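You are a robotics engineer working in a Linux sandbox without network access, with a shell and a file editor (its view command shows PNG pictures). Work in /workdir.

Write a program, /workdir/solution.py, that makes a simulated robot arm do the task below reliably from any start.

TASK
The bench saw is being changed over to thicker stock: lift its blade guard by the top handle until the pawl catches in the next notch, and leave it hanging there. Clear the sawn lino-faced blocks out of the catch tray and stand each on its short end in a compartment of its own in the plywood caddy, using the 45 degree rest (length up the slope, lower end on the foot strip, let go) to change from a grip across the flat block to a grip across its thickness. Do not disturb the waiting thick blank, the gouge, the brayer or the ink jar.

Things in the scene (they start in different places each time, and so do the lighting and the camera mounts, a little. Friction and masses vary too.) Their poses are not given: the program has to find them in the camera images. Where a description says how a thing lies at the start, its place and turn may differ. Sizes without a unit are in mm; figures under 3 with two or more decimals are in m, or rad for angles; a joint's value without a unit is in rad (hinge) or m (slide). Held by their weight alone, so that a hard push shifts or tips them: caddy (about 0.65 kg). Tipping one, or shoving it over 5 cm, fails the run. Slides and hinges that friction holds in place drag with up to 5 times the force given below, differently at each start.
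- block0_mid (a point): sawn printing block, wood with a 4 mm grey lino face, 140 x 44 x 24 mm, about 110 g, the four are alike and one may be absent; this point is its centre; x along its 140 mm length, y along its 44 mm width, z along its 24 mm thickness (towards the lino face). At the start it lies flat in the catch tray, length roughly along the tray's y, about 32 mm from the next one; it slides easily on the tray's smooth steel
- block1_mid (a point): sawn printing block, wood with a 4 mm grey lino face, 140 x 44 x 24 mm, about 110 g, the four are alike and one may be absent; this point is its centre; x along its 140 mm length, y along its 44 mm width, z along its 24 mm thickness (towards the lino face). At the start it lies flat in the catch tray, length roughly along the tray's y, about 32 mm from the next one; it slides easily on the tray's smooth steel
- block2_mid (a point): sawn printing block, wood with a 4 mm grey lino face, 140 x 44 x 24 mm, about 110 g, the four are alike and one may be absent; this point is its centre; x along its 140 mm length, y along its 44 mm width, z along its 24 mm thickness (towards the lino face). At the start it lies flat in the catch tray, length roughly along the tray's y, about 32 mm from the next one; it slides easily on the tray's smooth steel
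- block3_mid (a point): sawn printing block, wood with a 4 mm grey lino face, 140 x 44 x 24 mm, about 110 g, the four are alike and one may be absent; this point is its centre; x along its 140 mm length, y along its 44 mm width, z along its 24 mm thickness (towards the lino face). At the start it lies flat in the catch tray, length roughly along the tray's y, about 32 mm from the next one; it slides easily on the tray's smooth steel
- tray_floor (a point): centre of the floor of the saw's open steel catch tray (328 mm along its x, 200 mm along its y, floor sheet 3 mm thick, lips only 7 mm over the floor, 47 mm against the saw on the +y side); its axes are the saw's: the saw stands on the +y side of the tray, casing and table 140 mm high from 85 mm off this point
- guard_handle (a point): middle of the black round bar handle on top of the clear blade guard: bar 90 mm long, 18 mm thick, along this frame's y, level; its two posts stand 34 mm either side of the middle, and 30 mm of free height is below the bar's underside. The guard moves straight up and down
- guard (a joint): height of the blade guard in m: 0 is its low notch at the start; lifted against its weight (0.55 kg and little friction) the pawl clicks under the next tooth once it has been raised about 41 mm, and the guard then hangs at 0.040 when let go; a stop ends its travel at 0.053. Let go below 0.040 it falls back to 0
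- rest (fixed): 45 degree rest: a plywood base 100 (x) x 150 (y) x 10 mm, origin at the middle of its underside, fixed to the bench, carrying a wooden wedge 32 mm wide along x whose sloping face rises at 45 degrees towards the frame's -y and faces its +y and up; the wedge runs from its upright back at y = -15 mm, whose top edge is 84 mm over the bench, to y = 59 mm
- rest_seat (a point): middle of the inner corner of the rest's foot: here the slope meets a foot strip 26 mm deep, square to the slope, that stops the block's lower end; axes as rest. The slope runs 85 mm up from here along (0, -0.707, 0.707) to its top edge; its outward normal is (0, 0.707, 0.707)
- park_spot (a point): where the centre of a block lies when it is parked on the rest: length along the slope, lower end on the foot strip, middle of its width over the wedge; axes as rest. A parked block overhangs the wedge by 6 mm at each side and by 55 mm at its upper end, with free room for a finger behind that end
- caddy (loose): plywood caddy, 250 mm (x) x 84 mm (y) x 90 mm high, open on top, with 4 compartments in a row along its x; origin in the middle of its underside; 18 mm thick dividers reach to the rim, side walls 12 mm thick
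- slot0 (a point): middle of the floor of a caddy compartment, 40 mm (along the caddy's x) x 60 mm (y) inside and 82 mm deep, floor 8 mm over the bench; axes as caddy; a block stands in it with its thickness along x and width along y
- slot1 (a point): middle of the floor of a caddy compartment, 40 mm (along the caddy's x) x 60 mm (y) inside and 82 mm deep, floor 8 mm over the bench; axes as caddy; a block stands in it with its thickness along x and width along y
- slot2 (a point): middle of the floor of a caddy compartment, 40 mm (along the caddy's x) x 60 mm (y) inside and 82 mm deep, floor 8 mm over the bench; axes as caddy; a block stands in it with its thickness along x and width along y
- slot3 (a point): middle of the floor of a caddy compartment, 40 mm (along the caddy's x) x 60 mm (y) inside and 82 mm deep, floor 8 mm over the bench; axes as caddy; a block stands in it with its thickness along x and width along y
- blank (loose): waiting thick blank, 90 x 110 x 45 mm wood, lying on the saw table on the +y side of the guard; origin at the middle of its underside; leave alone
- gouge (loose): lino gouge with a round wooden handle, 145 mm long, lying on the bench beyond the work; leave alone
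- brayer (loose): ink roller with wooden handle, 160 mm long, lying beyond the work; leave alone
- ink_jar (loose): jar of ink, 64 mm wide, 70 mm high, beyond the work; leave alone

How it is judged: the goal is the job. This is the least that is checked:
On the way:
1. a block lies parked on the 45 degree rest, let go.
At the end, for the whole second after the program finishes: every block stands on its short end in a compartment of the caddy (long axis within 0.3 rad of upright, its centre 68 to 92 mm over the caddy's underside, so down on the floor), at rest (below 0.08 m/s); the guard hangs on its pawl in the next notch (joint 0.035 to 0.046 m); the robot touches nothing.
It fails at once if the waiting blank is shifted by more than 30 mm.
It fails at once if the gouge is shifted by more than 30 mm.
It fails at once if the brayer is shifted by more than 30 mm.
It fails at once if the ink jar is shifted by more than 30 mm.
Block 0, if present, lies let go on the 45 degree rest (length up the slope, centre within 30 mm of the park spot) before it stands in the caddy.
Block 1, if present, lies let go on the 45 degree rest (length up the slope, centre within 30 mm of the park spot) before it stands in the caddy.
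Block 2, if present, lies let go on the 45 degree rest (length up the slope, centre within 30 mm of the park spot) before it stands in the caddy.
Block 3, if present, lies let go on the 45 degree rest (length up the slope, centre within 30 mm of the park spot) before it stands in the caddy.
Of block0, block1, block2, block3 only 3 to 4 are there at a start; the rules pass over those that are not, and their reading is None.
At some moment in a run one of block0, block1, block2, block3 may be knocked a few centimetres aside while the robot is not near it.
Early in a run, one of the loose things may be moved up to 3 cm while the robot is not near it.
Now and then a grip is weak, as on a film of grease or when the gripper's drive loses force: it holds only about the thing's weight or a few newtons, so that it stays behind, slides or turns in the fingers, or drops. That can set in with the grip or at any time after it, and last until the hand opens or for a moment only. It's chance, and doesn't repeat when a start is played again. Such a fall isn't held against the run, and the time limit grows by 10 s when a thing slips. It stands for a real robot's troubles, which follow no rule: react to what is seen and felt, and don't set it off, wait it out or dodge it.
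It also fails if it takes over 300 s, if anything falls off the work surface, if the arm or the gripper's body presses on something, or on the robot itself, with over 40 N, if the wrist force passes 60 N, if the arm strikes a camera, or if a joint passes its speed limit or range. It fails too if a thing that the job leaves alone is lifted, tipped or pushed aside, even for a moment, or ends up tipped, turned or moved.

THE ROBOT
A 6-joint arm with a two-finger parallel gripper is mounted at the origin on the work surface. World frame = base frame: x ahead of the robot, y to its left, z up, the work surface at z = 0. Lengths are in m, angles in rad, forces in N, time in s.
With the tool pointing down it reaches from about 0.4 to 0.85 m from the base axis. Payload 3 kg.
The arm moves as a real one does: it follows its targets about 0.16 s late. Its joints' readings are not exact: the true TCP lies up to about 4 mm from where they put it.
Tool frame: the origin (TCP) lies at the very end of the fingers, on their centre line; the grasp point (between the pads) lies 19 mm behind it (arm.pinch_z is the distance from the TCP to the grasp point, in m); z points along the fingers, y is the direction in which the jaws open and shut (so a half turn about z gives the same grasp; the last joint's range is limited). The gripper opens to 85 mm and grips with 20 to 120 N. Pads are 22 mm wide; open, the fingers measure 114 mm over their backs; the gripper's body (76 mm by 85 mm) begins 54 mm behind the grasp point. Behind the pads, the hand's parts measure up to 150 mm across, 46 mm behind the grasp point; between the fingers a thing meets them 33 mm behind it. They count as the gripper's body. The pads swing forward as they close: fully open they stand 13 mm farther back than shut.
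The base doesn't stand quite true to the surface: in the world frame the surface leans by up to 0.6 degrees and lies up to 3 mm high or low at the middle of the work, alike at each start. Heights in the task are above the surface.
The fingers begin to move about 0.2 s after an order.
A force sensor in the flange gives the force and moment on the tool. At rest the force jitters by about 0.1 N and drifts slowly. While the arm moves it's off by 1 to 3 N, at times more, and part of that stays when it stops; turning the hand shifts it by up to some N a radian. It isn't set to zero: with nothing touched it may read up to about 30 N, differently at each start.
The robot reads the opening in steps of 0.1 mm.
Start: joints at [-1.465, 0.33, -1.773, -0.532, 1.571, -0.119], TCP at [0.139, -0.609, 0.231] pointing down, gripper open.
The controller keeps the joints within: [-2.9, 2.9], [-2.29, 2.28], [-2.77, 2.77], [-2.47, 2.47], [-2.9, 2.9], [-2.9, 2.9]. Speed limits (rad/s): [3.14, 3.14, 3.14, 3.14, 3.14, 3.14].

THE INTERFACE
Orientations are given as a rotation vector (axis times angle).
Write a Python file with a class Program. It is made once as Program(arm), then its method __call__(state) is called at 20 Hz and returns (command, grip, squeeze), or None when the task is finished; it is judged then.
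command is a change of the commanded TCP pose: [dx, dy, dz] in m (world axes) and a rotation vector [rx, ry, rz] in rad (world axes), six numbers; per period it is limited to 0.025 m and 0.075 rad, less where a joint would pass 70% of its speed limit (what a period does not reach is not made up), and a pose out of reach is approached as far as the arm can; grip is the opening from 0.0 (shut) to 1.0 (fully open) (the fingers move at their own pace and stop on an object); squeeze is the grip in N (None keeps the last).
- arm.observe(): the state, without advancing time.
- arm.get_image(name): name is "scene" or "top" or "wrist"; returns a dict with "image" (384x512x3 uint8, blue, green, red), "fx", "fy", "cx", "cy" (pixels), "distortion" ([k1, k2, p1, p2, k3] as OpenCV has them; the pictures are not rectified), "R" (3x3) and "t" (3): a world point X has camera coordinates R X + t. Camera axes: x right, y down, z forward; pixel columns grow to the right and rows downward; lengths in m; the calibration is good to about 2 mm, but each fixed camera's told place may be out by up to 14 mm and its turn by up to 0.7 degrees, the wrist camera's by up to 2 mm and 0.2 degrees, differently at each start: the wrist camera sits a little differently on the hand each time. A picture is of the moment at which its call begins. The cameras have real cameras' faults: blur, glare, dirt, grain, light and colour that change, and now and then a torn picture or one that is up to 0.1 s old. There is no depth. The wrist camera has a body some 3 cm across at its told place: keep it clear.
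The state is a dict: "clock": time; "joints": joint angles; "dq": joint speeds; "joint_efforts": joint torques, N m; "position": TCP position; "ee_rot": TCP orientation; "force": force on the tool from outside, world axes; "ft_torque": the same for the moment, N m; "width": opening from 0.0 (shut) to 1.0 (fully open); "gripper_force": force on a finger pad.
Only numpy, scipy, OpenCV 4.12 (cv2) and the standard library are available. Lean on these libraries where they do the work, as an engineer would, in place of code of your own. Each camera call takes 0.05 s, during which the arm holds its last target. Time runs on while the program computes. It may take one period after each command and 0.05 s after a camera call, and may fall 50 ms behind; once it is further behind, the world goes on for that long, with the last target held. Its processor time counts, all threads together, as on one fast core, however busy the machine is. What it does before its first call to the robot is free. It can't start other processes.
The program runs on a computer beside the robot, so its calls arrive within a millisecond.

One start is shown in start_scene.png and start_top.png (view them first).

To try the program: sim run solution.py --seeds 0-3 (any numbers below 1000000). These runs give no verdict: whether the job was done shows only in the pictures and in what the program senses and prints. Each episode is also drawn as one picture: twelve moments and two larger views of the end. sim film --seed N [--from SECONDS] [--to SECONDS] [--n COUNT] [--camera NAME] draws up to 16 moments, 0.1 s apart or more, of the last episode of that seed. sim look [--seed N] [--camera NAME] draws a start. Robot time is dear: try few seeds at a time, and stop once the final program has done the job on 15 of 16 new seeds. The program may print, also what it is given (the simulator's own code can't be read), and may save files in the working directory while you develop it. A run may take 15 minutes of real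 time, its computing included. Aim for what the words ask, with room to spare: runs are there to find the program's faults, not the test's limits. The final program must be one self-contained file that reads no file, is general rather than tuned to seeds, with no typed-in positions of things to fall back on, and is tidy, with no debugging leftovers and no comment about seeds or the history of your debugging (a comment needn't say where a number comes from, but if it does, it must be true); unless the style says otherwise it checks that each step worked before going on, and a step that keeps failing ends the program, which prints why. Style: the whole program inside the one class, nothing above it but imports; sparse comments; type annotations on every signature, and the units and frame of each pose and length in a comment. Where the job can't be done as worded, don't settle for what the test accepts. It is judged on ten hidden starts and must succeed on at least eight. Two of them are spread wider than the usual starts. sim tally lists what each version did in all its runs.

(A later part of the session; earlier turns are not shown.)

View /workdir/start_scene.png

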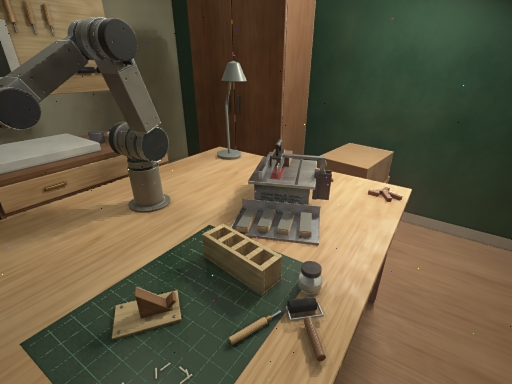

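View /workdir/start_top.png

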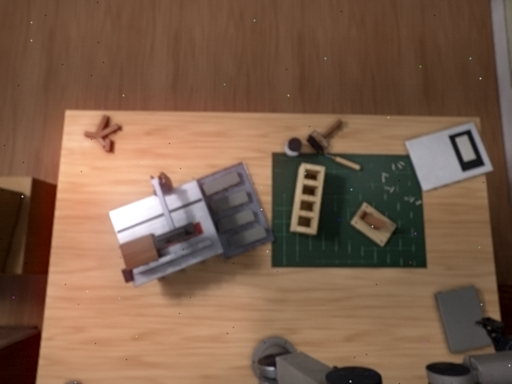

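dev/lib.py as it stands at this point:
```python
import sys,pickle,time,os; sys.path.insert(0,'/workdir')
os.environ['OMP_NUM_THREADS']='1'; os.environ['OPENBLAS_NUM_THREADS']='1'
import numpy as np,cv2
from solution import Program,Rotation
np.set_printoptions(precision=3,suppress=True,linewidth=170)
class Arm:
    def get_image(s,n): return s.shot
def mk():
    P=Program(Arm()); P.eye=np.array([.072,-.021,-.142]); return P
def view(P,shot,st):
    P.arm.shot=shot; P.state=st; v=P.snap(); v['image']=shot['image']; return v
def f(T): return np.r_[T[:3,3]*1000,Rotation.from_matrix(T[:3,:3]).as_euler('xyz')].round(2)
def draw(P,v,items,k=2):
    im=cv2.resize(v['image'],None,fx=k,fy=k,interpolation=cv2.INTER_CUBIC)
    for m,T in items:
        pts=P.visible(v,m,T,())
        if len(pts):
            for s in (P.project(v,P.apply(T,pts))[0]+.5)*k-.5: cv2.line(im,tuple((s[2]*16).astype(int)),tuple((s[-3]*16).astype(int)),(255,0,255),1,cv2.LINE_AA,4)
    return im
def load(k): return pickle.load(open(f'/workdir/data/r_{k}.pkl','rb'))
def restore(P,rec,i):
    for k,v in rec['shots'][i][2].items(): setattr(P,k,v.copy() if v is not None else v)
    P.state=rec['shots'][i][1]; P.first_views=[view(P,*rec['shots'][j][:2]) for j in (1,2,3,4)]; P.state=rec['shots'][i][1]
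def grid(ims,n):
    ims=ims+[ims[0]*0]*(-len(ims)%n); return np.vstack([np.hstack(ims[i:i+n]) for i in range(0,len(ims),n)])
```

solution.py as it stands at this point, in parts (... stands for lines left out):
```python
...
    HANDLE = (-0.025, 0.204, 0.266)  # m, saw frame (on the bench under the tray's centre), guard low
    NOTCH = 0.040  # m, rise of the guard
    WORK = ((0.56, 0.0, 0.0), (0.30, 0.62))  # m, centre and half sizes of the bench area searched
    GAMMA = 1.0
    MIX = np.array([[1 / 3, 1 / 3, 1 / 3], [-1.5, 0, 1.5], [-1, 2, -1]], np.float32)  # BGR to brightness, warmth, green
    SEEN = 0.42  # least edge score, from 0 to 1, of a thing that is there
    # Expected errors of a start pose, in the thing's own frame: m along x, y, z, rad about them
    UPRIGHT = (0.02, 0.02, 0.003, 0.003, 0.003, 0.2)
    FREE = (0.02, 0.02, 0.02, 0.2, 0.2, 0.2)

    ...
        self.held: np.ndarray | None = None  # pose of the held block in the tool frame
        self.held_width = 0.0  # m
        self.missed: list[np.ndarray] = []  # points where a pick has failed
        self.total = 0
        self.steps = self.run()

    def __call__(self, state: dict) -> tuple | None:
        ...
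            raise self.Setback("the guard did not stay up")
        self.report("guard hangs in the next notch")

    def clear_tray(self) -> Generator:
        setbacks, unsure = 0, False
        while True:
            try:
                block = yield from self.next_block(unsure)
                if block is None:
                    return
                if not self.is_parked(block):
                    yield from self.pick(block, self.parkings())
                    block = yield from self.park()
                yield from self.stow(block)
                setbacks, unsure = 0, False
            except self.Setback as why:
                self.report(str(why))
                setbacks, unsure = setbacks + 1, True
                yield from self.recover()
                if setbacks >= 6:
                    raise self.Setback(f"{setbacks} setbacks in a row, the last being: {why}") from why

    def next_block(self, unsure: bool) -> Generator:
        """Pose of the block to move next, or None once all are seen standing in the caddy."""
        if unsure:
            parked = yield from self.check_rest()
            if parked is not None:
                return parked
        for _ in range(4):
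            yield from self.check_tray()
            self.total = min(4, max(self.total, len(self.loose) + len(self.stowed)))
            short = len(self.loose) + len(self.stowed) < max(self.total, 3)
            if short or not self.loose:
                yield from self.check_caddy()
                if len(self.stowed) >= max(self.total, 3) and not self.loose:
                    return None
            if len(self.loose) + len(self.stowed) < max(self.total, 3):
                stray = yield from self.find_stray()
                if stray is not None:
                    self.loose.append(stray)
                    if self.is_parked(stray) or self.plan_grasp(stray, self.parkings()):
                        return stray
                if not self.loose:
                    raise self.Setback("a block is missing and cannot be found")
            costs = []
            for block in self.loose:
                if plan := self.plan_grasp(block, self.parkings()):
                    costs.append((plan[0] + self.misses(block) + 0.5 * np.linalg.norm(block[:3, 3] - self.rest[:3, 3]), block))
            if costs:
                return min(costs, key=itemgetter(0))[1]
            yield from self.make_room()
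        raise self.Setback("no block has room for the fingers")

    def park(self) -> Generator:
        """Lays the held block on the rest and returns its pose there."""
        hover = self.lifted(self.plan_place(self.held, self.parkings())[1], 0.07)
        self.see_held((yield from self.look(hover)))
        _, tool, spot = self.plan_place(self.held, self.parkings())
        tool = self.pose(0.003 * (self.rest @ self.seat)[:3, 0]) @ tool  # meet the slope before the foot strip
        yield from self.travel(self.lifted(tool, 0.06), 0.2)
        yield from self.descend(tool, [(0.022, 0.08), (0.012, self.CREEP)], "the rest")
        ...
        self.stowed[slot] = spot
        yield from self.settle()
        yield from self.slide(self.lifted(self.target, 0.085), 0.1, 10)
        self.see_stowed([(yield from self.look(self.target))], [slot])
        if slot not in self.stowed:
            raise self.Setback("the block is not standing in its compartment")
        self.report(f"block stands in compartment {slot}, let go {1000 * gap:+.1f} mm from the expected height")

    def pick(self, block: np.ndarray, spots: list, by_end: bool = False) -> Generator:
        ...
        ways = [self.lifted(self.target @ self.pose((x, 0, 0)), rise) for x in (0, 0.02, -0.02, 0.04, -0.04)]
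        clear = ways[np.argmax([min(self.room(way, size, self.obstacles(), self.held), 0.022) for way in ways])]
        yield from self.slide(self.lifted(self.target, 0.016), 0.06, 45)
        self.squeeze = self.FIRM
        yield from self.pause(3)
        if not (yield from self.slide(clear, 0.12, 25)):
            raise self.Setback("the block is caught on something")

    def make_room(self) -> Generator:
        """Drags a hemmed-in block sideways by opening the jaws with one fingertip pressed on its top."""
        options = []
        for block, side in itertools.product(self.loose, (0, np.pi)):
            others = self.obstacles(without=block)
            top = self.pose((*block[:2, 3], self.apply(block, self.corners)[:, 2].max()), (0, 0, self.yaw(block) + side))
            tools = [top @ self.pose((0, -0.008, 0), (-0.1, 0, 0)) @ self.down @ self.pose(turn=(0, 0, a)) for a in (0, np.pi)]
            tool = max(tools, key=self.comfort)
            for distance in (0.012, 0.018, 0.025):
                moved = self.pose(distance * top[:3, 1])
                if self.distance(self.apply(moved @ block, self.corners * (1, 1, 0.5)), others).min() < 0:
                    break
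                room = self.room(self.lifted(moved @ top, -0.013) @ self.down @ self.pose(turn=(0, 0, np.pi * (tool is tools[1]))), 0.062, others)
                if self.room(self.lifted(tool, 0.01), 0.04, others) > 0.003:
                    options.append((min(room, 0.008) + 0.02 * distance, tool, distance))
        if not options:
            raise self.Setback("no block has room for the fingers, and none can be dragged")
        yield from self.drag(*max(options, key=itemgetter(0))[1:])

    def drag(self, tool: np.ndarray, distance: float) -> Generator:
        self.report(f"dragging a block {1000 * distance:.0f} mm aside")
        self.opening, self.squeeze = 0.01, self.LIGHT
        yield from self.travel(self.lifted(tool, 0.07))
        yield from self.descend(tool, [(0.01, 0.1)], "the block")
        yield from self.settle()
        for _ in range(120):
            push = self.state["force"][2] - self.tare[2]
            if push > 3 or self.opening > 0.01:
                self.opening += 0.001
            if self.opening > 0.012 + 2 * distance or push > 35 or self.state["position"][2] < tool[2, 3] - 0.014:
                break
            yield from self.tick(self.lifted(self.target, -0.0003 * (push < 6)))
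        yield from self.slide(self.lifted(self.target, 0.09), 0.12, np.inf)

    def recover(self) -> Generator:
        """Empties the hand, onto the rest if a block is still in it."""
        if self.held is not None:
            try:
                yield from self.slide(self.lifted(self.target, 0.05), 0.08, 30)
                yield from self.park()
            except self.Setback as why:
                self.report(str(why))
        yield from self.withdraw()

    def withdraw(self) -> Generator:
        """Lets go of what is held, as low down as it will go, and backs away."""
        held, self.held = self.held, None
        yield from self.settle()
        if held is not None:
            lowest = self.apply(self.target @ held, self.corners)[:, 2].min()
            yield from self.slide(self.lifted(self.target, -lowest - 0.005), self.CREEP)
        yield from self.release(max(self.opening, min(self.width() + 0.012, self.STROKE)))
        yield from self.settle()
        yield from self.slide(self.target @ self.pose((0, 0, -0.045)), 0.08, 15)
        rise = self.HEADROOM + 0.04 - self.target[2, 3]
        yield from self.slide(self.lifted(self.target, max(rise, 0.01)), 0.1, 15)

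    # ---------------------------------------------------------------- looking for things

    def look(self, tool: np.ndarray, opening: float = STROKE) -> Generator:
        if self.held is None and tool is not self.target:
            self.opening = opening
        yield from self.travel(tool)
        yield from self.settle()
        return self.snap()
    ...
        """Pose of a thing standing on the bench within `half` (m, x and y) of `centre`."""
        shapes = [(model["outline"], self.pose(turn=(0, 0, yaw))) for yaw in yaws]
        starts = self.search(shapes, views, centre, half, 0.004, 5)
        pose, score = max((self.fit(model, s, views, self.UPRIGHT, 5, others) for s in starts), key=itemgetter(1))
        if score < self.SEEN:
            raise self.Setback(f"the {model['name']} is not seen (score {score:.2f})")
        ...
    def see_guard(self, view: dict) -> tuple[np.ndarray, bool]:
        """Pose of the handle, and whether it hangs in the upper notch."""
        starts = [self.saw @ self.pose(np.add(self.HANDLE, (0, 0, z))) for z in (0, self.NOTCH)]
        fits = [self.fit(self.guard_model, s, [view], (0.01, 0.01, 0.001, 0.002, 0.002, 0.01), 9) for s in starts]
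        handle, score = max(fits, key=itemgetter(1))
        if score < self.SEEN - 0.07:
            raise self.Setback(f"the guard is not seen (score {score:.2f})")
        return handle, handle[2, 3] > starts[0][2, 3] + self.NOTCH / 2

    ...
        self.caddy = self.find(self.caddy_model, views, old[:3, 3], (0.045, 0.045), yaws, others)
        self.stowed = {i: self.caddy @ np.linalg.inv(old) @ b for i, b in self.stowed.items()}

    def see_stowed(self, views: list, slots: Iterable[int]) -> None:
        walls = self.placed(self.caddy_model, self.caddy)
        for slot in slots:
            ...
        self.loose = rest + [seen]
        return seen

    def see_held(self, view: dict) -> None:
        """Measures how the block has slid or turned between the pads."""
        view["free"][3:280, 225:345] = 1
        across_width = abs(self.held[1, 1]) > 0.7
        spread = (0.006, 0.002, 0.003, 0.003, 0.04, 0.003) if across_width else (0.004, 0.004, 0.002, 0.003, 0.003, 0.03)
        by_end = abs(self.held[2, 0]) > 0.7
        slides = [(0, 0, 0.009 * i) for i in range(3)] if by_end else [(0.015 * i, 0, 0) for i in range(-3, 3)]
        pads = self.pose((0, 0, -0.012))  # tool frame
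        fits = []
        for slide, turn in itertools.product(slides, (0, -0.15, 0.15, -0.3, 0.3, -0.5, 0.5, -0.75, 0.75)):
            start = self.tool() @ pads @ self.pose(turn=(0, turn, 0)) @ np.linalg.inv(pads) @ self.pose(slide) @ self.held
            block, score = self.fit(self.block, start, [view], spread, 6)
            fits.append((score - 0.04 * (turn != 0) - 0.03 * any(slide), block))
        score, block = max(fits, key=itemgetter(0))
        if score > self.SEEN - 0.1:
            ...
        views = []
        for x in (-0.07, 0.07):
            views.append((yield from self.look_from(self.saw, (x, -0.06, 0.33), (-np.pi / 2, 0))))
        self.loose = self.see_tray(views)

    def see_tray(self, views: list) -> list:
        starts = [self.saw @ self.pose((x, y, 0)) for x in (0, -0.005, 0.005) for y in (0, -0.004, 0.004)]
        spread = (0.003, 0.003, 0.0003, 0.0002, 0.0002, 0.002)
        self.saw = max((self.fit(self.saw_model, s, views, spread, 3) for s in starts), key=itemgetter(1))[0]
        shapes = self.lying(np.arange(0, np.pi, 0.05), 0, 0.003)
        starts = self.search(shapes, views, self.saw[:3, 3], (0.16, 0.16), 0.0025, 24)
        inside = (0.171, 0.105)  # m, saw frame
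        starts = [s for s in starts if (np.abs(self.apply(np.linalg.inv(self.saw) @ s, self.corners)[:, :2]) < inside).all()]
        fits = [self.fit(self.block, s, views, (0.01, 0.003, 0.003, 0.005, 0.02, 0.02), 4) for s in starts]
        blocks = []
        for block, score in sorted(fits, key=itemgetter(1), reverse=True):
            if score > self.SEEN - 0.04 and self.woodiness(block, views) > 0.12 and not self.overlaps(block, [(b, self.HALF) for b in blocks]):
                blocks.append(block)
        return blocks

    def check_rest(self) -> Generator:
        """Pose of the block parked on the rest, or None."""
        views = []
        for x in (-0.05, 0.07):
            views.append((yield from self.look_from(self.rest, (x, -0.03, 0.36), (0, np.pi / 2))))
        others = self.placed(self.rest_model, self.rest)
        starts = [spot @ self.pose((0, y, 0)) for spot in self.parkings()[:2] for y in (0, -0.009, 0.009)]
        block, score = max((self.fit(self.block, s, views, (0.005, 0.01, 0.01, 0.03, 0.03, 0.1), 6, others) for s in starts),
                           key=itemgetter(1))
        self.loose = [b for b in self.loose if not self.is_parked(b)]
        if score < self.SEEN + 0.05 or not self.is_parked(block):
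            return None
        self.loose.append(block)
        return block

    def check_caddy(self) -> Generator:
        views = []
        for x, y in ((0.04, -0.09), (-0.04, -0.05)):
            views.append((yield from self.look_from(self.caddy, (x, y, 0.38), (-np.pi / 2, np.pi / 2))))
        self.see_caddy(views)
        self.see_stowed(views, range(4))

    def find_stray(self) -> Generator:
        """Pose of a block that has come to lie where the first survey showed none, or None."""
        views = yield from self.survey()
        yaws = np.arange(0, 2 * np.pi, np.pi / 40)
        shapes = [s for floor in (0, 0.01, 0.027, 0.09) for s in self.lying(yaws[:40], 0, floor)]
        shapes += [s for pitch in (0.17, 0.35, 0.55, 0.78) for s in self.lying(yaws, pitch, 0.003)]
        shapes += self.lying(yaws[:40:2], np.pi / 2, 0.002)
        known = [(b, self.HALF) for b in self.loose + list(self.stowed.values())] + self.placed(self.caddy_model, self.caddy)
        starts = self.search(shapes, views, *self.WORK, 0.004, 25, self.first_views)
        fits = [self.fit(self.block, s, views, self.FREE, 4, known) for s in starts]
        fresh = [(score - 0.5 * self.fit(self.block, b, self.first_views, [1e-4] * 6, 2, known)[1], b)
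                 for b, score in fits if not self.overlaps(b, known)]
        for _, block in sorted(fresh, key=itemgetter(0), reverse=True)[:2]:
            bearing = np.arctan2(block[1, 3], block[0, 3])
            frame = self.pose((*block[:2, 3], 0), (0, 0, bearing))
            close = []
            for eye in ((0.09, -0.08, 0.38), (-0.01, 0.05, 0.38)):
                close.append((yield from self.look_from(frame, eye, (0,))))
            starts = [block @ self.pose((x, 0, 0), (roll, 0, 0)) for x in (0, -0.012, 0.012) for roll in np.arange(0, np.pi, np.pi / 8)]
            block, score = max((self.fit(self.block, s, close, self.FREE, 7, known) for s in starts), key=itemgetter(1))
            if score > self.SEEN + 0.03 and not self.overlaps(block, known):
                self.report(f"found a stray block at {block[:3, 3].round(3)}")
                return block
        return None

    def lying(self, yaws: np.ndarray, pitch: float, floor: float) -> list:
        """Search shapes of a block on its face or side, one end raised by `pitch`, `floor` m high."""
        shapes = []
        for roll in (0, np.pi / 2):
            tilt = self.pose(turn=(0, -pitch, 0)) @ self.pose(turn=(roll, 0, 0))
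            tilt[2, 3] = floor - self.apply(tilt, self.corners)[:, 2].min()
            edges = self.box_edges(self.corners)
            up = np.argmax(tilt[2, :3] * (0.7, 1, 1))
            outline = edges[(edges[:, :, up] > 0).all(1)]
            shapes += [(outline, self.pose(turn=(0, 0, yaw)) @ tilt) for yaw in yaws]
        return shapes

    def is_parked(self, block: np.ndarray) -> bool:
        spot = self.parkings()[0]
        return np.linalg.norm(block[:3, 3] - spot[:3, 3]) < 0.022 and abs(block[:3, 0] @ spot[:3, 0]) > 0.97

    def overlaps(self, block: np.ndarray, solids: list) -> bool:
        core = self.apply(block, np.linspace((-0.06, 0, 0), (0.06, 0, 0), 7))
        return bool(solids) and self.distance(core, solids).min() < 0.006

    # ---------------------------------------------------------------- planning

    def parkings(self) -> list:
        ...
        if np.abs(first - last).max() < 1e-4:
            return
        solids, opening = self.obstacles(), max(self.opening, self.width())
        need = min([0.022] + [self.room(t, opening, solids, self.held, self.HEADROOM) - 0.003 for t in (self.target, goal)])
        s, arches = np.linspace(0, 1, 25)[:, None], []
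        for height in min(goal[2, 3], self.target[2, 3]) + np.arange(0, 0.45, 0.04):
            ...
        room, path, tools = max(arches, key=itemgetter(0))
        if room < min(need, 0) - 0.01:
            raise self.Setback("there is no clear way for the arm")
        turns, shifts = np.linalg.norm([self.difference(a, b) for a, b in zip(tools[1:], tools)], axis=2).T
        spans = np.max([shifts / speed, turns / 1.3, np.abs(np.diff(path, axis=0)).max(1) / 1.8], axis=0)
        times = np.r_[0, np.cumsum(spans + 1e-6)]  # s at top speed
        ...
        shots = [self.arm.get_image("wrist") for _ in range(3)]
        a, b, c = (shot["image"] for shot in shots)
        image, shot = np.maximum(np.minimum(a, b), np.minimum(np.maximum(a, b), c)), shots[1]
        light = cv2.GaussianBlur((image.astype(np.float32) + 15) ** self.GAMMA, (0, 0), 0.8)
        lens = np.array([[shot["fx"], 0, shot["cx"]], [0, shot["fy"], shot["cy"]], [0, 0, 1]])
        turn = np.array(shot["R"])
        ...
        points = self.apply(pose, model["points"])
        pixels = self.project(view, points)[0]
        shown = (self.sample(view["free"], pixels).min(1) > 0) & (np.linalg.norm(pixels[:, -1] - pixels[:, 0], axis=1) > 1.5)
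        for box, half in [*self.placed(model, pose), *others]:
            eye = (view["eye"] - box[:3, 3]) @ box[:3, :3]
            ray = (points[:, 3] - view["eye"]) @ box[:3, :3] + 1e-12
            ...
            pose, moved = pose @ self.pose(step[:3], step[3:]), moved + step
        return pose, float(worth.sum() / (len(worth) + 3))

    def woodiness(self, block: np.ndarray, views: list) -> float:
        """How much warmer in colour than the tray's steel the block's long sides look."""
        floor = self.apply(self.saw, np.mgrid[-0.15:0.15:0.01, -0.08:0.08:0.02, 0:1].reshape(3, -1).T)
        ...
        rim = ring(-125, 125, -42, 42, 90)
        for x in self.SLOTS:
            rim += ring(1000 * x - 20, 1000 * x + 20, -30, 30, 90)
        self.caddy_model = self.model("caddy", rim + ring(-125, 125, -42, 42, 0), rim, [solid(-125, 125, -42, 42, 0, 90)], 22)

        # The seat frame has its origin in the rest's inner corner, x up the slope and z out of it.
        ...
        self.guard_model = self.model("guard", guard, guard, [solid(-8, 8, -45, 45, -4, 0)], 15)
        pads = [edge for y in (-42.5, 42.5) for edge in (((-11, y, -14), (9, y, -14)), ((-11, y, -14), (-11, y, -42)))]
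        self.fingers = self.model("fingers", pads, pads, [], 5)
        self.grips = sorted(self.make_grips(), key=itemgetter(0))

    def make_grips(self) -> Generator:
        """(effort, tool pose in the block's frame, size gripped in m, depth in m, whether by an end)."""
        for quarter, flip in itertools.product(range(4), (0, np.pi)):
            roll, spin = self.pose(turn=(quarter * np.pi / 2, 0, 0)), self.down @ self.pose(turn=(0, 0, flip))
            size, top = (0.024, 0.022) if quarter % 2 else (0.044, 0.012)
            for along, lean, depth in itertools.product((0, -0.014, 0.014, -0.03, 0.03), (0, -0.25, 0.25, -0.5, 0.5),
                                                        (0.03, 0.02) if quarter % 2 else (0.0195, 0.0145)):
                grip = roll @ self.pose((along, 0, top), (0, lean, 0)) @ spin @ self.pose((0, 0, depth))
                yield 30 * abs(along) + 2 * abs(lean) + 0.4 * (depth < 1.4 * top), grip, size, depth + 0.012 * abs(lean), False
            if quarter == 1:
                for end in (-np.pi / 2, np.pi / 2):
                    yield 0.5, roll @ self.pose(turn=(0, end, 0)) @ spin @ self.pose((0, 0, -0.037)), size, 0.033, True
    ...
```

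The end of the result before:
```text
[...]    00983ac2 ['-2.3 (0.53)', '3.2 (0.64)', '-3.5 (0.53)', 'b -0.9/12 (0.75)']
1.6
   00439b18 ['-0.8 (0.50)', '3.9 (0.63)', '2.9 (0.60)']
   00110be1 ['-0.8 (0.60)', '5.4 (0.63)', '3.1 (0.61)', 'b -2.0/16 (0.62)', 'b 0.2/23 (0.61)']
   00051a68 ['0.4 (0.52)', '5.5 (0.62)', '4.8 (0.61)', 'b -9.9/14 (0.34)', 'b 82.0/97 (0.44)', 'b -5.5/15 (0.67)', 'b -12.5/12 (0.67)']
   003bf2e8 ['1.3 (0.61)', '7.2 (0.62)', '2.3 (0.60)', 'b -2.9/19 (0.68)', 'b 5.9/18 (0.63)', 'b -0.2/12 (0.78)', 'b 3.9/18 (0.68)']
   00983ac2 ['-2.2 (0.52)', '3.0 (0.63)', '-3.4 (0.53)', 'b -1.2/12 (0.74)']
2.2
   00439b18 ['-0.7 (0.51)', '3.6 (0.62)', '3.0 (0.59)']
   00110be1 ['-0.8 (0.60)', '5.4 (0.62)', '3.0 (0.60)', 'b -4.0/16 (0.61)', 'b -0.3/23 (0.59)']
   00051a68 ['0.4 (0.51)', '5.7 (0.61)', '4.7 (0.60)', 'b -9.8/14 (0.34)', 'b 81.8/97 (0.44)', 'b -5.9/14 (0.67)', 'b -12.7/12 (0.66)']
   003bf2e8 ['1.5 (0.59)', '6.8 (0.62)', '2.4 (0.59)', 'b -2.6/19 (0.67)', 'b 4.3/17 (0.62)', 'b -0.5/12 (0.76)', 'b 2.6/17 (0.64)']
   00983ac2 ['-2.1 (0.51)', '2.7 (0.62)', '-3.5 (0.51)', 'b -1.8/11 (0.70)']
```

```bash
cd /workdir; python3 - <<'E'
s=open('solution.py').read()
def rep(a,b,new):
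    global s
    i=s.index(a); j=s.index(b,i); s=s[:i]+new+s[j:]
def sub(a,new):
    global s
    assert s.count(a)==1,(a,s.count(a)); s=s.replace(a,new)
sub("    GAMMA = 1.0\n","")
sub("cv2.GaussianBlur((image.astype(np.float32) + 15) ** self.GAMMA, (0, 0), 0.8)","cv2.GaussianBlur(image.astype(np.float32), (0, 0), 0.8) + 15")
sub("UPRIGHT = (0.02, 0.02, 0.003, 0.003, 0.003, 0.2)","UPRIGHT = (0.02, 0.02, 0.0003, 0.001, 0.001, 0.2)")
rep("    def clear_tray","    def park(",'''    def clear_tray(self) -> Generator:
        setbacks, trouble = 0, None
        while True:
            try:
                yield from self.take_stock(trouble)
                if not self.loose:
                    return
                block = yield from self.choose_block()
                if not self.is_parked(block):
                    yield from self.pick(block, self.parkings())
                    block = yield from self.park()
                yield from self.stow(block)
                setbacks, trouble = 0, None
            except self.Setback as why:
                self.report(str(why))
                yield from self.recover()
                setbacks, trouble = setbacks + 1, self.state["position"]
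                if setbacks >= 6:
                    raise self.Setback(f"{setbacks} setbacks in a row, the last being: {why}") from why

    def take_stock(self, trouble: np.ndarray | None) -> Generator:
        """Accounts for every block; `trouble` is the point where the last try went wrong, if it did."""
        at_rest, at_caddy = (trouble is not None and np.linalg.norm(trouble[:2] - thing[:2, 3]) < 0.25
                             for thing in (self.rest, self.caddy))
        if at_rest:
            yield from self.check_rest()
        if any(map(self.is_parked, self.loose)):
            return
        yield from self.check_tray()
        self.total = min(4, max(self.total, len(self.loose) + len(self.stowed)))
        if not self.loose or at_caddy and self.missing():
            yield from self.check_caddy()
        if self.missing() and (trouble is not None or not self.loose):
            yield from self.find_stray()
            if not self.loose:
                raise self.Setback("a block is missing and cannot be found")

    def missing(self) -> bool:
        return len(self.loose) + len(self.stowed) < self.total

    def choose_block(self) -> Generator:
        """Pose of the block to move next: strays first, then the easiest in the tray."""
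        for _ in range(4):
            costs = []
            for block in self.loose:
                if self.is_parked(block):
                    return block
                if plan := self.plan_grasp(block, self.parkings()):
                    way = np.linalg.norm(block[:3, 3] - self.rest[:3, 3])
                    costs.append((plan[0] + 0.5 * way + 3 * self.in_tray(block) + 2 * self.misses(block), block))
            if costs:
                return min(costs, key=itemgetter(0))[1]
            yield from self.make_room()
        raise self.Setback("no block has room for the fingers")

''')
sub("        self.total = 0\n","        self.total = 3  # blocks known to be there\n")
rep("        self.see_stowed([(yield from self.look(self.target))], [slot])","        self.report(f\"block stands",'''        self.stowed[slot], score = self.see_standing([(yield from self.look(self.target))], slot)
        if score < self.SEEN:
            del self.stowed[slot]
            raise self.Setback("the block is not seen standing in its compartment")
''')
sub("""        self.squeeze = self.FIRM
        yield from self.pause(3)
""","""        self.squeeze = self.FIRM
        yield from self.pause(3)
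        if self.state["gripper_force"] < self.LIGHT / 2:
            self.held = None
            yield from self.slide(self.lifted(tool, 0.003), 0.04)
            raise self.Setback("the grip is too weak to carry the block")
""")
rep("    def make_room","    def recover",'''    def make_room(self) -> Generator:
        """Shifts one of the hemmed-in blocks to where the fingers fit round it."""
        options = []
        for block, quarter, flip in itertools.product(self.loose, range(4), (0, np.pi)):
            others, top = self.obstacles(without=block), self.apply(block, self.corners)[:, 2].max()
            # Frame on the bench under the block, with y the way it is to go
            way = self.pose((*block[:2, 3], 0), (0, 0, self.yaw(block) + quarter * np.pi / 2))
            hand = self.down @ self.pose(turn=(0, 0, flip))
            if not self.in_tray(block):
                act, lengths = self.push, (0.03, 0.06, 0.09, 0.12, 0.16)
                tool = way @ self.pose((0, -0.028 - self.HALF[1 - quarter % 2], 0.012)) @ hand
            elif quarter % 2 == 0:
                act, lengths = self.drag, (0.01, 0.016, 0.022)
                tool = way @ self.pose((0, -0.016, top), (-0.1, 0, 0)) @ hand
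            else:
                continue
            for length in (0, *lengths):
                shift = self.pose(length * way[:3, 1])
                moved = shift @ block
                if (self.room(self.lifted(shift @ tool, 0.003), 0.03 * self.in_tray(block), others) < 0.002
                        or length and self.distance(self.apply(moved, self.corners * (1, 0.8, 0.2)), others).min() < 0
                        or np.hypot(*moved[:2, 3]) > max(np.hypot(*block[:2, 3]) + 0.025, 0.6)):
                    break
                grips = [self.pose((*moved[:2, 3], top - 0.013), (0, 0, self.yaw(block) + a)) @ self.down for a in (0, np.pi)]
                room = max(self.room(grip, 0.062, others) for grip in grips)
                if length:
                    merit = min(room, 0.01) - 0.01 * length - 1e-4 * np.abs(self.solve(tool, 0) - self.state["joints"]).sum()
                    options.append((merit, act, block, tool, shift[:3, 3]))
        if not options:
            raise self.Setback("no block has room for the fingers, and none can be shifted")
        _, act, block, tool, shift = max(options, key=itemgetter(0))
        self.report(f"shifting a hemmed-in block by {1000 * np.linalg.norm(shift):.0f} mm")
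        yield from act(block, tool, shift)

    def drag(self, block: np.ndarray, tool: np.ndarray, shift: np.ndarray) -> Generator:
        """Slides a block over the tray by opening the jaws with one fingertip pressed on its top."""
        start = 0.026  # m: from this opening on, the fingertips draw back as they open
        self.opening, self.squeeze = start, self.LIGHT
        yield from self.travel(self.lifted(tool, 0.07))
        yield from self.descend(tool, [(0.012, 0.1)], "the block")
        yield from self.settle()
        for _ in range(220):
            push = self.state["force"][2] - self.tare[2]
            self.opening += 0.001 * (push > 1.5)
            if self.opening > start + 2 * np.linalg.norm(shift) + 0.002 or push > 30 or self.target[2, 3] < tool[2, 3] - 0.016:
                break
            yield from self.tick(self.lifted(self.target, -0.00025 * (push < 5)))
        yield from self.slide(self.lifted(self.target, 0.1), 0.12, np.inf)
        yield from self.check_tray()

    def push(self, block: np.ndarray, tool: np.ndarray, shift: np.ndarray) -> Generator:
        """Pushes a block over the bench with the backs of the shut fingers."""
        self.opening = 0.0
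        yield from self.travel(self.lifted(tool, 0.1))
        yield from self.descend(tool, [(0.045, 0.1), (0, self.CREEP)], "the side of the block")
        yield from self.settle()
        yield from self.slide(self.pose(shift * (1 + 0.014 / np.linalg.norm(shift))) @ tool, 0.035, 5.5)
        moved = self.pose(self.target[:3, 3] - tool[:3, 3]) @ block
        yield from self.slide(self.lifted(self.target, 0.1), 0.1, 15)
        self.loose = [b for b in self.loose if b is not block]
        yield from self.inspect(moved)

''')
rep("    def see_stowed","    def see_held",'''    def see_standing(self, views: list, slot: int) -> tuple[np.ndarray, float]:
        """Best pose and score of a block standing in a compartment."""
        others = self.placed(self.caddy_model, self.caddy) + [(b, self.HALF) for i, b in self.stowed.items() if i != slot]
        starts = [self.standings(slot)[0] @ self.pose((0, y, z)) for y in (0, -0.009, 0.009) for z in (0, -0.009, 0.009)]
        return self.best_fit(self.block, starts, views, (0.002, 0.005, 0.005, 0.1, 0.06, 0.06), 5, others)

    def rim_through(self, block: np.ndarray, views: list) -> float:
        """Edge score of the parts of the caddy's rim that the block would hide."""
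        worth = [0.5]
        for view in views:
            rim = self.apply(self.caddy, self.visible(view, self.caddy_model, self.caddy, ()))
            rim = rim[(rim[:, 3, 2] > 0.05) & self.hidden(view["eye"], rim[:, 3], [(block, self.HALF - 0.002)])]
            if len(rim):
                worth.extend(self.match(view, rim, 2)[1])
        return float(np.mean(worth))

    def see_block(self, block: np.ndarray, view: dict) -> np.ndarray:
        """The loose block's pose, measured again from close by."""
        self.loose = [b for b in self.loose if b is not block]
        others = [(b, self.HALF) for b in self.loose] + self.placed(self.rest_model, self.rest) + self.placed(self.caddy_model, self.caddy)
        if self.is_parked(block):
            spread, shifts = (0.004, 0.01, 0.005, 0.02, 0.04, 0.1), (0, -0.006, 0.006, -0.012, 0.012)
            starts = [block @ self.pose((0, y, z)) for y in shifts for z in shifts]
        else:
            ray = (view["eye"] - block[:3, 3]) / (view["eye"] - block[:3, 3])[2]
            spread, rises = self.resting(block), (0,) if self.in_tray(block) else (0, -0.004, 0.004, -0.008)
            starts = [self.pose(rise * ray) @ block @ self.pose((x, 0, 0)) for rise in rises for x in (0, -0.007, 0.007)]
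        seen, score = self.best_fit(self.block, starts, [view], spread, 6, others)
        if score < self.SEEN - 0.07:
            raise self.Setback(f"the block is not where it was (score {score:.2f})")
        self.loose.append(seen)
        return seen

''')
sub("slides = [(0, 0, 0.009 * i) for i in range(3)] if by_end else [(0.015 * i, 0, 0) for i in range(-3, 3)]",
    "slides = [(0, 0, z) for z in (0, 0.009, 0.018)] if by_end else [(0.015 * i, 0, z) for i in range(-3, 3) for z in (0, 0.008)]")
sub("(0, -0.15, 0.15, -0.3, 0.3, -0.5, 0.5, -0.75, 0.75)","(0, -0.17, 0.17, -0.37, 0.37, -0.6, 0.6)")
sub("score - 0.04 * (turn != 0) - 0.03 * any(slide)","score - 0.05 * (turn != 0) - 0.04 * np.count_nonzero(slide)")
sub("        self.loose = self.see_tray(views)\n","""        blocks = self.see_tray(views)
        self.loose = blocks + [b for b in self.loose if not self.in_tray(b) and not self.overlaps(b, blocks)]
""")
rep("        self.saw = max((self.fit","        shapes = self.lying(np.arange(0, np.pi, 0.05)","        self.saw = self.best_fit(self.saw_model, starts, views, spread, 3)[0]\n")
rep("        inside = (0.171","        blocks = []","""        fits = [self.fit(self.block, s, views, self.resting(s), 4) for s in starts if self.in_tray(s)]
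""")
sub("not self.overlaps(block, [(b, self.HALF) for b in blocks])","not self.overlaps(block, blocks)")
rep("    def check_rest","    def lying",'''    def check_rest(self) -> Generator:
        views = []
        for x in (-0.05, 0.07):
            views.append((yield from self.look_from(self.rest, (x, -0.03, 0.36), (0, np.pi / 2))))
        shifts = (0, -0.008, 0.008)
        starts = [spot @ self.pose((0, y, z)) for spot in self.parkings()[:2] for y in shifts for z in shifts]
        block, score = self.best_fit(self.block, starts, views, (0.005, 0.01, 0.01, 0.03, 0.05, 0.1), 6,
                                     self.placed(self.rest_model, self.rest))
        self.loose = [b for b in self.loose if not self.is_parked(b)]
        if score > self.SEEN + 0.05 and self.is_parked(block):
            self.loose.append(block)

    def check_caddy(self) -> Generator:
        views = []
        for x, y in ((0.04, -0.09), (-0.04, -0.05)):
            views.append((yield from self.look_from(self.caddy, (x, y, 0.38), (-np.pi / 2, np.pi / 2))))
        self.see_caddy(views)
        for slot in range(4):
            block, score = self.see_standing(views, slot)
            doubt = 0.05 if self.stowed.pop(slot, None) is None else -0.05
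            if score > self.SEEN + doubt and score - self.rim_through(block, views) > doubt:
                self.stowed[slot] = block

    def find_stray(self) -> Generator:
        """Looks for a block that has come to lie where the first survey showed none."""
        views = yield from self.survey()
        starts = [s for shapes, count in ((self.fallen, 40), (self.on_end, 20))
                  for s in self.search(shapes, views, *self.WORK, 0.004, count, self.first_views)]
        known, fresh = self.obstacles(), []
        for start in starts:
            if np.hypot(*start[:2, 3]) < 0.82:
                block, score = self.fit(self.block, start, views, self.FREE, 4, known)
                if self.is_new(block):
                    fresh.append((score - 0.5 * self.fit(self.block, block, self.first_views, [1e-4] * 6, 2, known)[1], block))
        for _, block in sorted(fresh, key=itemgetter(0), reverse=True)[:2]:
            if (yield from self.inspect(block)):
                return

    def inspect(self, guess: np.ndarray) -> Generator:
        """Looks for a block near the pose `guess` from close by; True if there is one."""
        frame = self.pose((*guess[:2, 3], 0), (0, 0, np.arctan2(guess[1, 3], guess[0, 3])))
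        views, known = [], self.obstacles()
        for eye in ((0.09, -0.08, 0.38), (-0.01, 0.05, 0.38)):
            views.append((yield from self.look_from(frame, eye, (0,))))
        starts = [guess @ self.pose((x, 0, 0), (roll, 0, 0)) for x in (0, -0.012, 0.012) for roll in np.arange(0, np.pi, np.pi / 8)]
        starts += self.search(self.fallen, views, frame[:3, 3], (0.05, 0.05), 0.004, 8)
        fits = [self.fit(self.block, s, views, self.FREE, 6, known) for s in starts]
        block, score = max((f for f in fits if self.is_new(f[0])), key=itemgetter(1), default=(guess, 0))
        if score < self.SEEN + 0.05:
            return False
        # Tilt and height are seen poorly, so a pose square on the bench is preferred if it fits about as well.
        axis = np.argmax(np.abs(block[2, :3]))
        square = self.pose(turn=np.cross(block[:3, axis] * np.sign(block[2, axis]), (0, 0, 1))) @ block
        square[:3, 3] = (*block[:2, 3], self.HALF[axis] + 0.003 * self.in_tray(block))
        square, square_score = self.fit(self.block, square, views, self.resting(square), 5, known)
        self.loose.append(square if square_score > score - 0.05 else block)
        self.report(f"found a stray block at {self.loose[-1][:3, 3].round(3)}")
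        return True

''')
rep("    def overlaps","    # ---------------------------------------------------------------- planning",'''    def in_tray(self, block: np.ndarray) -> bool:
        corners = self.apply(np.linalg.inv(self.saw) @ block, self.corners)  # m, saw frame
        return bool((np.abs(corners) < (0.171, 0.105, 0.055)).all() and np.abs(block[2, :3]).max() > 0.993 and corners[:, 2].min() < 0.012)

    def overlaps(self, block: np.ndarray, blocks: Iterable, solids: Sequence = ()) -> bool:
        solids = [(b, self.HALF) for b in blocks] + list(solids)
        core = self.apply(block, np.linspace((-0.06, 0, 0), (0.06, 0, 0), 7))
        return bool(solids) and self.distance(core, solids).min() < 0.005

    def is_new(self, block: np.ndarray) -> bool:
        return not self.overlaps(block, [*self.loose, *self.stowed.values()], self.placed(self.caddy_model, self.caddy))

    @staticmethod
    def resting(block: np.ndarray) -> np.ndarray:
        """Expected errors (m, rad; block frame) of a block that can slide and turn on a level surface."""
        up = np.arange(3) == np.argmax(np.abs(block[2, :3]))
        return np.r_[np.where(up, 0.0012, 0.01), np.where(up, 0.1, 0.005)]

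''')
sub("        pose, score = max((self.fit(model, s, views, self.UPRIGHT, 5, others) for s in starts), key=itemgetter(1))","        pose, score = self.best_fit(model, starts, views, self.UPRIGHT, 5, others)")
rep("        fits = [self.fit(self.guard_model","        if score < self.SEEN - 0.07:\n            raise self.Setback(f\"the guard","        handle, score = self.best_fit(self.guard_model, starts, [view], (0.01, 0.01, 0.001, 0.002, 0.002, 0.01), 9)\n")
sub("    def woodiness(",'''    def best_fit(self, model: dict, starts: list, views: list, spread: ArrayLike, reach: float,
                 others: Sequence = ()) -> tuple[np.ndarray, float]:
        return max((self.fit(model, start, views, spread, reach, others) for start in starts), key=itemgetter(1))

    def woodiness(''')
rep("        for box, half in [*self.placed(model, pose), *others]:","    def match",'''        return model["points"][shown & ~self.hidden(view["eye"], points[:, 3], [*self.placed(model, pose), *others])]

    @staticmethod
    def hidden(eye: np.ndarray, points: np.ndarray, solids: list) -> np.ndarray:
        """Which points lie behind a solid as seen from the point `eye`."""
        if not solids:
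            return np.zeros(len(points), bool)
        boxes, halves = (np.array(part) for part in zip(*solids))
        start, rays = (eye - boxes[:, None, :3, 3]) @ boxes[:, :3, :3], (points - eye) @ boxes[:, :3, :3] + 1e-12
        a, b = ((side * (halves[:, None] - 0.0004) - start) / rays for side in (-1, 1))
        return (np.minimum(a, b).max(2) < np.maximum(a, b).min(2).clip(max=1)).any(0)

''')
rep("        need = min([0.022]","        turns, shifts =",'''        ends = [(t[:3, 3], self.room(t, opening, solids, self.held, self.HEADROOM) - 0.003) for t in (self.target, goal)]
        s, arches = np.linspace(0, 1, 25)[:, None], []
        for height in min(goal[2, 3], self.target[2, 3]) + np.arange(0, 0.45, 0.04):
            b, c = (self.solve(self.lifted(t, max(height - t[2, 3], 0)), 0) for t in (self.target, goal))
            if b is None or c is None:
                break
            path = (1 - s) ** 3 * first + 3 * s * (1 - s) ** 2 * b + 3 * s * s * (1 - s) * c + s ** 3 * last
            tools = [self.chain(q)[0] for q in path]
            # The gap asked for is 22 mm, or less near an end of the path that has less.
            spare = min(self.room(t, opening, solids, self.held, self.HEADROOM)
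                        - min(0.022, *(room + 0.4 * max(np.linalg.norm(t[:3, 3] - p) - 0.05, 0) for p, room in ends))
                        for t in tools[2:-2])
            arches.append((spare, path, tools))
            if spare >= 0:
                break
        spare, path, tools = max(arches, key=itemgetter(0))
        if spare < -0.018:
            raise self.Setback("there is no clear way for the arm")
''')
sub("rim, [solid(-125, 125, -42, 42, 0, 90)], 22)","rim, [solid(-125, 125, -42, 42, 0, 90)], 16)")
sub("""        self.grips = sorted(self.make_grips(), key=itemgetter(0))
""","""        self.grips = sorted(self.make_grips(), key=itemgetter(0))
        yaws = np.arange(0, 2 * np.pi, np.pi / 40)
        self.fallen = [s for floor in (0, 0.01, 0.027, 0.09) for s in self.lying(yaws[:40], 0, floor)]  # m
        self.fallen += [s for pitch in (0.17, 0.35, 0.55, 0.78) for s in self.lying(yaws, pitch, 0.003)]
        self.on_end = self.lying(yaws[:20:2], np.pi / 2, 0.002)
""")
rep("            for along, lean, depth in itertools.product","            if quarter == 1:",'''            for along, lean, depth in itertools.product((0, -0.015, 0.015, -0.032, 0.032, -0.05, 0.05), (0, -0.25, 0.25, -0.55, 0.55),
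                                                        (0.03, 0.02) if quarter % 2 else (0.0195, 0.0145, 0.011)):
                grip = roll @ self.pose((along, 0, top), (0, lean, 0)) @ spin @ self.pose((0, 0, depth))
                effort = 30 * abs(along) + 2 * abs(lean) + 100 * max(0.019 - depth, 0) + 0.3 * (depth < 1.3 * top)
                yield effort, grip, size, depth + 0.012 * abs(lean), False
''')
open('solution.py','w').write(s)
E
cat > dev/t14.py <<'E'
from lib import *
P=mk(); P.report=print
def drive(g):
    try:
        while True: next(g)
    except StopIteration as e: return e.value
def feed(rec,ids):
    L=[view(P,*rec['shots'][i][:2]) for i in ids]
    def lf(*a):
        return L.pop(0)
        yield
    return lf
def gen(v):
    def g(*a):
        return v
        yield
    return g
# standing stray
rec=load('00983ac2'); F=[x for x in rec['fits'] if x[0]=='find_stray' and len(x[2])==4 and x[2][0]>5]; ids=F[0][2]
restore(P,rec,ids[0]); P.stowed={}; P.survey=gen([view(P,*rec['shots'][i][:2]) for i in ids]); ins=P.inspect
def fake(b):
    print('cand',f(b)); return False
    yield
P.inspect=fake; t=time.time(); drive(P.find_stray()); print(time.time()-t); P.inspect=ins
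for k in ['00110be1','00051a68','003bf2e8','00983ac2']:
    rec=load(k); print(k)
    for ids in list(dict.fromkeys(tuple(x[2]) for x in rec['fits'] if x[0]=='find_stray' and len(x[2])==2))[:4]:
        x=[x for x in rec['fits'] if tuple(x[2])==ids and x[0]=='find_stray'][0]
        restore(P,rec,ids[0]); P.look_from=feed(rec,ids); t=time.time()
        if drive(P.inspect(x[3])):
            b=P.loose[-1]; t1=time.time(); pl=P.plan_grasp(b,P.parkings()); print('   ',f(b),pl and (round(pl[0],2),f(np.linalg.inv(b)@pl[1]),pl[2:]),round(t1-t,2),round(time.time()-t1,2))
            if not pl:
                P.loose=[b]; P.push=lambda *a:(print(f(a[1]),a[2]) for _ in [0]); 
                try: drive(P.make_room())
                except P.Setback as e: print(e)
        else: print('   none')
    for ids in dict.fromkeys(tuple(x[2]) for x in rec['fits'] if x[0]=='see_stowed' and len(x[2])==2):
        restore(P,rec,ids[0]); P.stowed={}; vs=[view(P,*rec['shots'][i][:2]) for i in ids]; P.see_caddy(vs); o=[]
        for s in range(4):
            b,sc=P.see_standing(vs,s); o.append(f'{sc:.2f}/{P.rim_through(b,vs):.2f}')
        print('  slots',o)
E
python3 dev/t14.py 2>&1 | grep -v Warn
```

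```text
cand [489.27 -26.9   19.55   0.01   0.07   0.89]
cand [ 528.97 -314.29   70.56   -1.07   -1.56    0.98]
4.817475318908691
00110be1
found a stray block at [0.551 0.08  0.016]
    [551.07  79.54  15.9    0.07  -0.09   2.03] (np.float64(-1.12), array([ 0.  ,  0.  , -7.5 , -3.14,  0.  , -3.14]), (0.062, 0.044, 0.0195)) 0.63 0.06
found a stray block at [ 0.344 -0.515  0.022]
    [ 344.09 -515.01   22.23    1.57   -0.      1.37] (np.float64(-1.16), array([ 0.  , -8.  ,  0.  , -1.57,  0.  ,  3.14]), (0.041999999999999996, 0.024, 0.03)) 0.68 0.09
  slots ['0.35/0.47', '0.38/0.48', '0.41/0.79', '0.42/0.78']
  slots ['0.51/0.31', '0.63/0.22', '0.47/0.77', '0.41/0.78']
  slots ['0.48/0.31', '0.48/0.21', '0.42/0.75', '0.61/0.32']
  slots ['0.47/0.25', '0.56/0.24', '0.61/0.21', '0.61/0.29']
00051a68
   none
   none
found a stray block at [ 0.493 -0.224  0.013]
    [ 493.15 -223.96   12.95   -0.26    0.1     2.46] None 0.76 0.21
no block has room for the fingers, and none can be shifted
found a stray block at [ 0.494 -0.226  0.013]
    [ 493.98 -225.54   12.83   -0.26    0.1     2.46] None 0.62 0.22
no block has room for the fingers, and none can be shifted
  slots ['0.26/0.38', '0.36/0.58', '0.41/0.72', '0.38/0.59']
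  slots ['0.31/0.64', '0.40/0.70', '0.45/0.79', '0.36/0.77']
  slots ['0.31/0.68', '0.41/0.66', '0.43/0.78', '0.35/0.77']
  slots ['0.29/0.68', '0.41/0.67', '0.43/0.78', '0.32/0.77']
  slots ['0.31/0.68', '0.39/0.68', '0.42/0.78', '0.35/0.77']
  slots ['0.30/0.68', '0.41/0.68', '0.44/0.78', '0.34/0.77']
  slots ['0.29/0.68', '0.40/0.67', '0.43/0.77', '0.35/0.75']
  slots ['0.32/0.68', '0.41/0.66', '0.42/0.76', '0.34/0.75']
003bf2e8
found a stray block at [0.431 0.079 0.018]
    [430.79  78.71  18.08   0.1   -0.11   2.5 ] (np.float64(-0.5), array([15.  ,  0.  , -7.5 , -3.14,  0.  , -3.14]), (0.062, 0.044, 0.0195)) 0.69 0.13
found a stray block at [ 0.564 -0.162  0.019]
    [ 563.62 -162.05   19.07    0.04    0.01    1.33] (np.float64(-1.07), array([ 0.  ,  0.  , -7.5 , -3.14,  0.  , -3.14]), (0.062, 0.044, 0.0195)) 0.72 0.08
found a stray block at [ 0.461 -0.239  0.012]
    [ 460.82 -239.32   12.17    3.14   -0.      0.46] (np.float64(-1.06), array([ 0. ,  0. ,  7.5, -0. ,  0. , -0. ]), (0.062, 0.044, 0.0195)) 0.57 0.04
found a stray block at [ 0.639 -0.2    0.013]
    [ 638.6  -199.86   13.11   -0.     -0.      1.16] (np.float64(-1.13), array([ 0.  ,  0.  , -7.5 ,  3.14,  0.  ,  0.  ]), (0.062, 0.044, 0.0195)) 0.53 0.05
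  slots ['0.32/0.73', '0.45/0.78', '0.39/0.74', '0.35/0.75']
  slots ['0.33/0.79', '0.42/0.74', '0.40/0.77', '0.34/0.76']
  slots ['0.33/0.78', '0.45/0.75', '0.44/0.77', '0.36/0.75']
  slots ['0.35/0.80', '0.41/0.74', '0.43/0.77', '0.34/0.76']
  slots ['0.32/0.78', '0.42/0.78', '0.44/0.77', '0.66/0.19']
00983ac2
found a stray block at [ 0.488 -0.027  0.012]
    [487.75 -26.7   11.94   0.     0.     0.88] (np.float64(-0.66), array([15.  ,  0.  , -7.5 ,  3.14,  0.  ,  0.  ]), (0.062, 0.044, 0.0195)) 0.8 0.14
  slots ['0.37/0.62', '0.45/0.65', '0.45/0.71', '0.39/0.61']
  slots ['0.39/0.73', '0.44/0.73', '0.45/0.77', '0.61/0.28']
  slots ['0.54/0.27', '0.60/0.25', '0.43/0.77', '0.59/0.36']
```

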